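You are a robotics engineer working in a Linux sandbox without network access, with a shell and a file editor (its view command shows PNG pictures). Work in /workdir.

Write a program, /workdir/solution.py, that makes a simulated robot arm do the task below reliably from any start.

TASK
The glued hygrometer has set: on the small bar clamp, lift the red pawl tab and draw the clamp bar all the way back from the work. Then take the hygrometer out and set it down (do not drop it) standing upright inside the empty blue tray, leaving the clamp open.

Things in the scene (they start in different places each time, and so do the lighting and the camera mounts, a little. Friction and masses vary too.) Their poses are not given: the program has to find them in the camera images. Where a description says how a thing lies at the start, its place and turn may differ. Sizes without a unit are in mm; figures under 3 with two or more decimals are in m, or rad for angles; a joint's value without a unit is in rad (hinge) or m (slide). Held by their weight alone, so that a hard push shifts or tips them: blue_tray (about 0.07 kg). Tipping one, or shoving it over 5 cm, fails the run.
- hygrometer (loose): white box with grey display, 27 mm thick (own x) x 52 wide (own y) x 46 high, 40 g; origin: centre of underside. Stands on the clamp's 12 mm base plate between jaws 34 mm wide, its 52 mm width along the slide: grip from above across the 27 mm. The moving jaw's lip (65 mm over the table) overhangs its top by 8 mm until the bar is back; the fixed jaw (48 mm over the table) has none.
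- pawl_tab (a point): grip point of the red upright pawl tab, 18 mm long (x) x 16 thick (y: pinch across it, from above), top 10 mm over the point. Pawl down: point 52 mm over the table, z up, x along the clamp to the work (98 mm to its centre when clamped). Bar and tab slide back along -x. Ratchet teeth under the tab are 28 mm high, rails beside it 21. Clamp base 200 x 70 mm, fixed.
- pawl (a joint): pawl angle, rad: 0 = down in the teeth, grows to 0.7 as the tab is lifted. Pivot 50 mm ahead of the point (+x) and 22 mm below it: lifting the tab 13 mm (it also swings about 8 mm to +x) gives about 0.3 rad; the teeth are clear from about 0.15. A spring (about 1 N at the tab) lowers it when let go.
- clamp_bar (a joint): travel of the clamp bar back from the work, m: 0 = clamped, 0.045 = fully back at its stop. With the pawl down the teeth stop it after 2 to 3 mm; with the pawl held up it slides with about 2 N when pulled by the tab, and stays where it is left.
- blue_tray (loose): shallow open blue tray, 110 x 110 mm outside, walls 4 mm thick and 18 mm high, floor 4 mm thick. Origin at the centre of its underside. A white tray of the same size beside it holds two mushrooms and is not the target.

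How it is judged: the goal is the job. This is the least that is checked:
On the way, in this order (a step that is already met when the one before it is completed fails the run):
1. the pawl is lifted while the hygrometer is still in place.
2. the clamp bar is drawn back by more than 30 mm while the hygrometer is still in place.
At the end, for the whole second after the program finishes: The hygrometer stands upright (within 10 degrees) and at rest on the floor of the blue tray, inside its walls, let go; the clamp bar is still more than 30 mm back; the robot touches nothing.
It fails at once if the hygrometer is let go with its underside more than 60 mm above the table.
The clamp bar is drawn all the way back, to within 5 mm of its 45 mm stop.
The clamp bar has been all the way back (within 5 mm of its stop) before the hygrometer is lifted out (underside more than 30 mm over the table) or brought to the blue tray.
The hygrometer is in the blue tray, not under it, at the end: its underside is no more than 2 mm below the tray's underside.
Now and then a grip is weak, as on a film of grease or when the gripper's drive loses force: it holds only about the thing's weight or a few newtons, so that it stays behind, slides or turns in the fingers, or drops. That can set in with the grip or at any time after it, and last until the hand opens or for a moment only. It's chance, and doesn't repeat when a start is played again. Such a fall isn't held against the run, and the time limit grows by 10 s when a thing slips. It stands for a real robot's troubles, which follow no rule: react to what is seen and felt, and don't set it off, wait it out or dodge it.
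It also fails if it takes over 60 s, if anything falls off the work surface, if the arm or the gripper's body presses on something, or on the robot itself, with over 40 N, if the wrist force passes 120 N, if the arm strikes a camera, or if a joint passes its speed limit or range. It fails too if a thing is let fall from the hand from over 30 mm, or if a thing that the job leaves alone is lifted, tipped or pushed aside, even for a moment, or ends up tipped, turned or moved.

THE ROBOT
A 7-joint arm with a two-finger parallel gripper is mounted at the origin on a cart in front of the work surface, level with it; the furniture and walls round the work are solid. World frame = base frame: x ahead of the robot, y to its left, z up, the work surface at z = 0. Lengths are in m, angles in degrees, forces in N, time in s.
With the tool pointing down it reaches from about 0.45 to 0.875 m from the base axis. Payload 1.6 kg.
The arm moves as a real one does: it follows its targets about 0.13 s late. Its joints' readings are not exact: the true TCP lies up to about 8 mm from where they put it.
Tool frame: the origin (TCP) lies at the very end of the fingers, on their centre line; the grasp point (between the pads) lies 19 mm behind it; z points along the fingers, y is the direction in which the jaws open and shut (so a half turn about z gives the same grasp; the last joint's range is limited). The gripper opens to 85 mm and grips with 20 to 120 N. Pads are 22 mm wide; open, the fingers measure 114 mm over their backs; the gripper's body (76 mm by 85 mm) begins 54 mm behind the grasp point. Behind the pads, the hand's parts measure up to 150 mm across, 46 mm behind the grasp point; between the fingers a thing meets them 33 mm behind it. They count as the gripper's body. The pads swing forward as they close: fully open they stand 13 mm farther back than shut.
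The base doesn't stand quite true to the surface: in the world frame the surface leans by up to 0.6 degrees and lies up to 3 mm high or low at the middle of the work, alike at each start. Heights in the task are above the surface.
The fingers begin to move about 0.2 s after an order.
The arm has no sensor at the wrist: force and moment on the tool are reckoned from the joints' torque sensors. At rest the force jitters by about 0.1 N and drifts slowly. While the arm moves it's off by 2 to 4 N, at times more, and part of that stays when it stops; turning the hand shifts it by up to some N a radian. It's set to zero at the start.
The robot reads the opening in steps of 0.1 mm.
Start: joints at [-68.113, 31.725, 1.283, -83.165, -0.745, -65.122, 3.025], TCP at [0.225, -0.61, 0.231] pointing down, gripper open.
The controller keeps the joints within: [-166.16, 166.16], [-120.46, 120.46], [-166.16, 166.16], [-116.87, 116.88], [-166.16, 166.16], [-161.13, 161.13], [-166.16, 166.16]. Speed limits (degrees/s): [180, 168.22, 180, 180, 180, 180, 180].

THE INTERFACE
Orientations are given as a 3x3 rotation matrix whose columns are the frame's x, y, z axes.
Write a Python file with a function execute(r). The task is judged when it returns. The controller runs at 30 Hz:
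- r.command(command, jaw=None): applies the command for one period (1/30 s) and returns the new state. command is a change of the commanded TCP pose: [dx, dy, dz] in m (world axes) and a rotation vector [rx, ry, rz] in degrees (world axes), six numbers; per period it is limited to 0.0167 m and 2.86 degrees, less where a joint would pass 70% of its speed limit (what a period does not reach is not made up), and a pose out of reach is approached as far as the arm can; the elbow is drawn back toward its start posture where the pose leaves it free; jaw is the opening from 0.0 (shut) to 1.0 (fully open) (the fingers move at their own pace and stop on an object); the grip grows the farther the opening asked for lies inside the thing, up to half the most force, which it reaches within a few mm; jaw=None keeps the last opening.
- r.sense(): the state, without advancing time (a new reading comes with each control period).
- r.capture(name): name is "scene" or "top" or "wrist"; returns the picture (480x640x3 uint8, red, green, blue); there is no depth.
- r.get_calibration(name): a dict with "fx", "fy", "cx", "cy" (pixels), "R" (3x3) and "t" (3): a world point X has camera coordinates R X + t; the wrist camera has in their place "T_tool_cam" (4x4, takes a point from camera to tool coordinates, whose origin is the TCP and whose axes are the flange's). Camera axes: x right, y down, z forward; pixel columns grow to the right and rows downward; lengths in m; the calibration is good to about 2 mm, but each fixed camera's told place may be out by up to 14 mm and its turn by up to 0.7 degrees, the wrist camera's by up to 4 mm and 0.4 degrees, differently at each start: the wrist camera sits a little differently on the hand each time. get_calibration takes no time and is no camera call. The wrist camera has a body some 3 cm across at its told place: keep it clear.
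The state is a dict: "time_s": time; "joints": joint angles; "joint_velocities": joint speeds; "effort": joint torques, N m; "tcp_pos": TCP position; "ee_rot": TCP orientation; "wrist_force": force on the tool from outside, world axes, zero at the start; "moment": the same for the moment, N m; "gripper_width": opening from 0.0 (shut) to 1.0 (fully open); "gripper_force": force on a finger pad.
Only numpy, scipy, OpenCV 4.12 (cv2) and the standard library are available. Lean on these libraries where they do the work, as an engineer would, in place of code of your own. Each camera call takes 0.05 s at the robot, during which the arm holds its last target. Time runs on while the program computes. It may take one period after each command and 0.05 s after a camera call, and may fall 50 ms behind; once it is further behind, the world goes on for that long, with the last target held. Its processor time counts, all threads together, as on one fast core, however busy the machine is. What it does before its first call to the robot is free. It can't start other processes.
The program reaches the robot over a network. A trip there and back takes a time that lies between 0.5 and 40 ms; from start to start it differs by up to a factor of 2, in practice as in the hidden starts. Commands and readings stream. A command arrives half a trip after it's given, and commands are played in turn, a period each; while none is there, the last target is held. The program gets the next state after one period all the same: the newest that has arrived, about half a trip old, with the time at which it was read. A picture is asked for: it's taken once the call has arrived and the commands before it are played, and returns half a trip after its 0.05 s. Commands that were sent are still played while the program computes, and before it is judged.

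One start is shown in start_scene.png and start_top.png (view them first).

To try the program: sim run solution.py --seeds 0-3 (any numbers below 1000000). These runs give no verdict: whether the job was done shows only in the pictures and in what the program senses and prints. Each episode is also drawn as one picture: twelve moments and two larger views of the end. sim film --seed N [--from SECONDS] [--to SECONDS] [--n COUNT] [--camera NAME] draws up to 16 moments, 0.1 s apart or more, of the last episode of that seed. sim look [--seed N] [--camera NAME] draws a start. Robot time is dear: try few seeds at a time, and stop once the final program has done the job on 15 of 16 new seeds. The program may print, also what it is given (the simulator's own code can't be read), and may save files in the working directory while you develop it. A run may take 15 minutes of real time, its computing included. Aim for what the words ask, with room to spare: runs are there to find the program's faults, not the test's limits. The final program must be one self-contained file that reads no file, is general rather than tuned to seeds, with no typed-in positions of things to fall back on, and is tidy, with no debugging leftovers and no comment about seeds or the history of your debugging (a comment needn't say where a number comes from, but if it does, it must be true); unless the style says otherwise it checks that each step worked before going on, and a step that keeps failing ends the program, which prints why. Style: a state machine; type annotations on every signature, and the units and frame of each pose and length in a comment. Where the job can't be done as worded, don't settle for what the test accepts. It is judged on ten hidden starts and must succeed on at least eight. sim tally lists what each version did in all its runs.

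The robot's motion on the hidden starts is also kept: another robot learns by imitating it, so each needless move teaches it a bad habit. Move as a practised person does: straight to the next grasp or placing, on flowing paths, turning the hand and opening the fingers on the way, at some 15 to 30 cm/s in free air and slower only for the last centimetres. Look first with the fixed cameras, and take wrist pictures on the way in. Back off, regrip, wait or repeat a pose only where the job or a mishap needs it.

View /workdir/start_scene.png

View /workdir/start_top.png

```bash
cd /workdir; ls -la; sim --help; sim run --help; sim look --help; sim film --help; nproc; python3 -V
```

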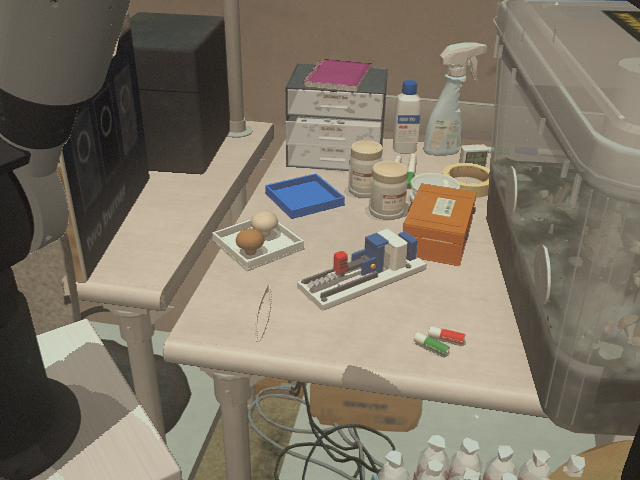

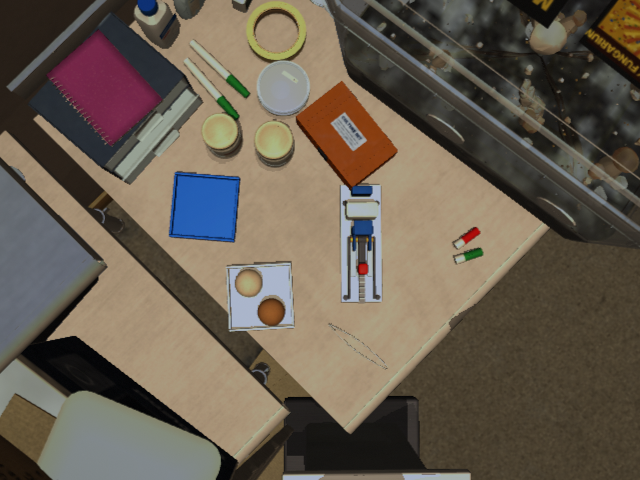

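```text
total 884
drwxr-xr-x  3 agent agent   4096 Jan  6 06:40 .
drwxr-xr-x 23 root  root    4096 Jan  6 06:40 ..
drwxr-xr-x  2 agent agent   4096 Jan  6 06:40 pics
-rw-r--r--  1 agent agent 481751 Jan  1  1970 start_scene.png
-rw-r--r--  1 agent agent 409451 Jan  1  1970 start_top.png
usage: sim [-h] {run,look,film,tally} ...

positional arguments:
  {run,look,film,tally}

options:
  -h, --help            show this help message and exit
usage: sim run [-h] [--seeds SEEDS] [--film] program

positional arguments:
  program

options:
  -h, --help     show this help message and exit
  --seeds SEEDS
  --film
usage: sim look [-h] [--seed SEED] [--camera CAMERA]

options:
  -h, --help       show this help message and exit
  --seed SEED
  --camera CAMERA
usage: sim film [-h] [--seed SEED] [--from START] [--to STOP] [--n N]
                [--camera CAMERA]

options:
  -h, --help       show this help message and exit
  --seed SEED
  --from START
  --to STOP
  --n N
  --camera CAMERA
4
Python 3.13.15
```

```bash
cd /workdir; for s in 1 2 3; do sim look --seed $s; done; sim look --seed 1 --camera wrist;  ls pics; sim tally
```

```text
picture: /workdir/pics/look_1.png
picture: /workdir/pics/look_2.png
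picture: /workdir/pics/look_3.png
picture: /workdir/pics/look_4.png
look_1.png
look_2.png
look_3.png
look_4.png
no runs yet
```

View /workdir/pics/look_1.png

View /workdir/pics/look_2.png

View /workdir/pics/look_4.png

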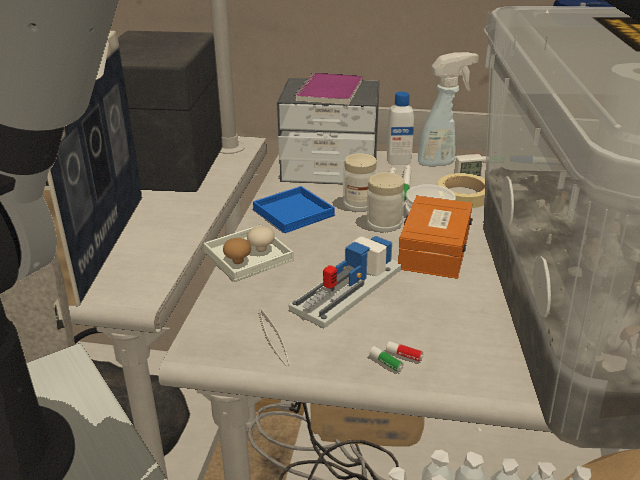

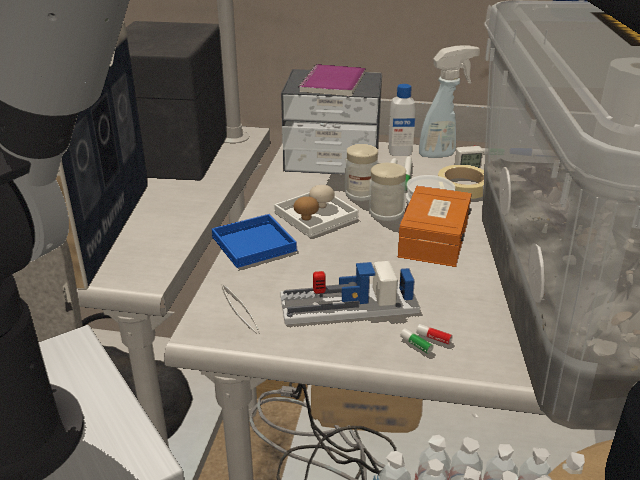

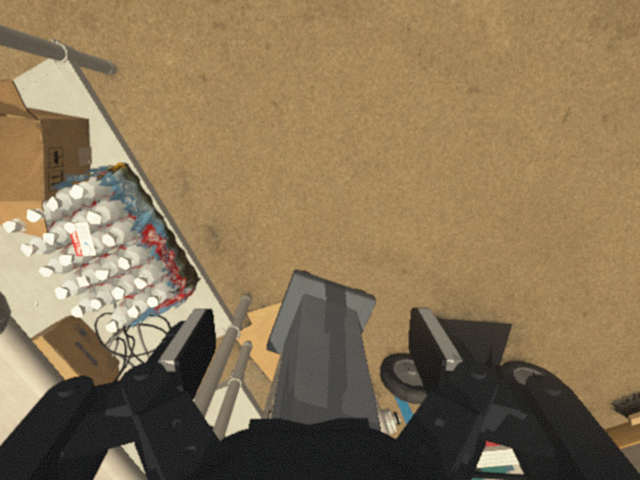

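```bash
cd /workdir; mkdir -p data; cat > grab.py <<'E'
import numpy as np, cv2, pickle, os, time
def execute(r):
    d={n:r.get_calibration(n) for n in ("scene","top","wrist")}
    im={n:r.capture(n) for n in d}
    s=r.sense()
    k=len(os.listdir('/workdir/data'))
    pickle.dump((d,im,s),open(f'/workdir/data/start{k}.pkl','wb'))
    np.set_printoptions(precision=4,suppress=True)
    if k<2: print(d,s)
E
sim run grab.py --seeds 0-7; ls data pics
```

```text
seed 0: ran (1.47 s)
  peaks (forces smoothed over 0.04 s; joint_speed as a share of its limit): {'wrist_N': 0.02, 'joint_speed': 0.0}
seed 1: ran (1.47 s)
  peaks (forces smoothed over 0.04 s; joint_speed as a share of its limit): {'wrist_N': 0.02, 'joint_speed': 0.0}
  printed:
    {'scene': {'fx': 692.8213972585944, 'fy': 692.8213972585944, 'cx': 325.32140296977343, 'cy': 238.5905043876, 'R': array([[ 0.8167, -0.5769, -0.0103],
           [-0.2987, -0.4075, -0.863 ],
           [ 0.4937,  0.7079, -0.5051]]), 't': array([-0.3766,  0.2531,  0.778 ])}, 'top': {'fx': 802.3695791092038, 'fy': 802.3695791092038, 'cx': 323.17557848150926, 'cy': 242.33212953982886, 'R': array([[-0.019 , -0.9998, -0.0046],
           [-0.9996,  0.0191, -0.02  ],
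           [ 0.0201,  0.0043, -0.9998]]), 't': array([0.1168, 0.487 , 1.3561])}, 'wrist': {'fx': 336.02425090328, 'fy': 336.02425090328, 'cx': 316.8161420489286, 'cy': 239.94907545719863, 'T_tool_cam': array([[ 0.0004, -0.9496, -0.3134,  0.0804],
           [ 1.    ,  0.0006, -0.0007, -0.0005],
           [ 0.0008, -0.3134,  0.9496, -0.1425],
           [ 0.    ,  0.    ,  0.    ,  1.    ]])}} {'time_s': 0.1667, 'joints': array([-68.1136,  31.7255,   1.2869, -83.1661,  -0.7408, -65.1206,
             3.025 ]), 'joint_velocities': array([-0.0044,  0.0452,  0.029 , -0.0129, -0.0044, -0.0414,  0.0375]), 'effort': array([  0.0869, -45.4757,  -1.5245,  14.2874,  -0.522 ,  -0.0044,
             0.0099]), 'tcp_pos': array([ 0.2253, -0.6097,  0.2312]), 'ee_rot': array([[ 0.3466, -0.938 ,  0.    ],
           [-0.938 , -0.3466,  0.0001],
           [-0.0001, -0.0001, -1.    ]]), 'wrist_force': array([-0.0921,  0.0829,  0.0429]), 'moment': array([ 0.0017,  0.0135, -0.0068]), 'gripper_force': 0.0, 'gripper_width': 0.9998360655737705}
seed 2: ran (1.47 s)
  peaks (forces smoothed over 0.04 s; joint_speed as a share of its limit): {'wrist_N': 0.02, 'joint_speed': 0.0}
  printed:
    {'scene': {'fx': 692.8213972585944, 'fy': 692.8213972585944, 'cx': 325.32140296977343, 'cy': 238.5905043876, 'R': array([[ 0.8203, -0.5719, -0.0063],
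           [-0.2969, -0.4165, -0.8593],
           [ 0.4888,  0.7068, -0.5114]]), 't': array([-0.362 ,  0.2357,  0.8074])}, 'top': {'fx': 802.3695791092038, 'fy': 802.3695791092038, 'cx': 323.17557848150926, 'cy': 242.33212953982886, 'R': array([[-0.0307, -0.9995, -0.0118],
           [-0.9985,  0.0312, -0.0454],
           [ 0.0458,  0.0104, -0.9989]]), 't': array([0.1207, 0.5155, 1.3805])}, 'wrist': {'fx': 336.02425090328, 'fy': 336.02425090328, 'cx': 316.8161420489286, 'cy': 239.94907545719863, 'T_tool_cam': array([[ 0.0004, -0.9496, -0.3134,  0.0804],
           [ 1.    ,  0.0006, -0.0007, -0.0005],
           [ 0.0008, -0.3134,  0.9496, -0.1425],
           [ 0.    ,  0.    ,  0.    ,  1.    ]])}} {'time_s': 0.1667, 'joints': array([-68.1135,  31.7255,   1.2869, -83.1657,  -0.7402, -65.1206,
             3.025 ]), 'joint_velocities': array([ 0.0107,  0.0232,  0.017 , -0.0537,  0.0087, -0.0334,  0.004 ]), 'effort': array([  0.074 , -45.5478,  -1.5307,  14.3152,  -0.4894,   0.0194,
            -0.0025]), 'tcp_pos': array([ 0.2253, -0.6097,  0.2313]), 'ee_rot': array([[ 0.3466, -0.938 ,  0.0001],
           [-0.938 , -0.3466,  0.0001],
           [-0.0001, -0.0001, -1.    ]]), 'wrist_force': array([-0.0499, -0.0894, -0.084 ]), 'moment': array([ 0.0051, -0.0118,  0.0232]), 'gripper_force': 0.0, 'gripper_width': 0.9998360655737705}
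seed 3: ran (1.47 s)
  peaks (forces smoothed over 0.04 s; joint_speed as a share of its limit): {'wrist_N': 0.02, 'joint_speed': 0.0}
seed 4: ran (1.47 s)
  peaks (forces smoothed over 0.04 s; joint_speed as a share of its limit): {'wrist_N': 0.02, 'joint_speed': 0.0}
seed 5: ran (1.47 s)
  peaks (forces smoothed over 0.04 s; joint_speed as a share of its limit): {'wrist_N': 0.02, 'joint_speed': 0.0}
seed 6: ran (1.47 s)
  peaks (forces smoothed over 0.04 s; joint_speed as a share of its limit): {'wrist_N': 0.02, 'joint_speed': 0.0}
seed 7: ran (1.47 s)
  peaks (forces smoothed over 0.04 s; joint_speed as a share of its limit): {'wrist_N': 0.02, 'joint_speed': 0.0}
8 run
data:
start0.pkl
start1.pkl
start2.pkl
start3.pkl
start4.pkl
start5.pkl
start6.pkl
start7.pkl

pics:
look_1.png
look_2.png
look_3.png
look_4.png
```

```bash
cd /workdir; cat > v.py <<'E'
import pickle,cv2,numpy as np
D=[pickle.load(open(f'data/start{k}.pkl','rb')) for k in range(8)]
t=[cv2.resize(d[1]['top'][60:400,140:520],None,fx=1.3,fy=1.3,interpolation=cv2.INTER_CUBIC) for d in D]
cv2.imwrite('pics/m.png',np.vstack([np.hstack(t[:4]),np.hstack(t[4:])])[...,::-1])
t=[cv2.resize(d[1]['scene'][130:380,180:520],None,fx=1.45,fy=1.45,interpolation=cv2.INTER_CUBIC) for d in D]
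cv2.imwrite('pics/m2.png',np.vstack([np.hstack(t[:4]),np.hstack(t[4:])])[...,::-1])
for d in D:
  for n in('top','scene'):
    c=d[0][n];print(n,(-c['R'].T@c['t']).round(3),end=' ')
  print(d[0]['wrist']['T_tool_cam'][:3,3])
E
python3 v.py
```

View /workdir/pics/m.png

View /workdir/pics/m2.png

```text
top [0.455 0.09  1.404] scene [-0.028 -0.679  0.613] [ 0.08037823 -0.00053481 -0.14250879]
top [0.462 0.102 1.366] scene [-0.001 -0.665  0.608] [ 0.0803795  -0.00053493 -0.14250737]
top [0.47  0.09  1.397] scene [-0.016 -0.666  0.618] [ 0.08037908 -0.00053457 -0.14250701]
top [0.472 0.109 1.377] scene [-0.02  -0.686  0.613] [ 0.0803794  -0.00053453 -0.14250646]
top [0.443 0.097 1.392] scene [-0.01  -0.653  0.611] [ 0.08037813 -0.00053453 -0.14250818]
top [0.466 0.099 1.359] scene [-0.01  -0.658  0.636] [ 0.08037996 -0.00053517 -0.14250736]
top [0.447 0.081 1.398] scene [-0.001 -0.651  0.637] [ 0.08037947 -0.00053484 -0.14250718]
top [0.461 0.106 1.365] scene [-0.037 -0.672  0.605] [ 0.08038026 -0.00053547 -0.14250775]
```

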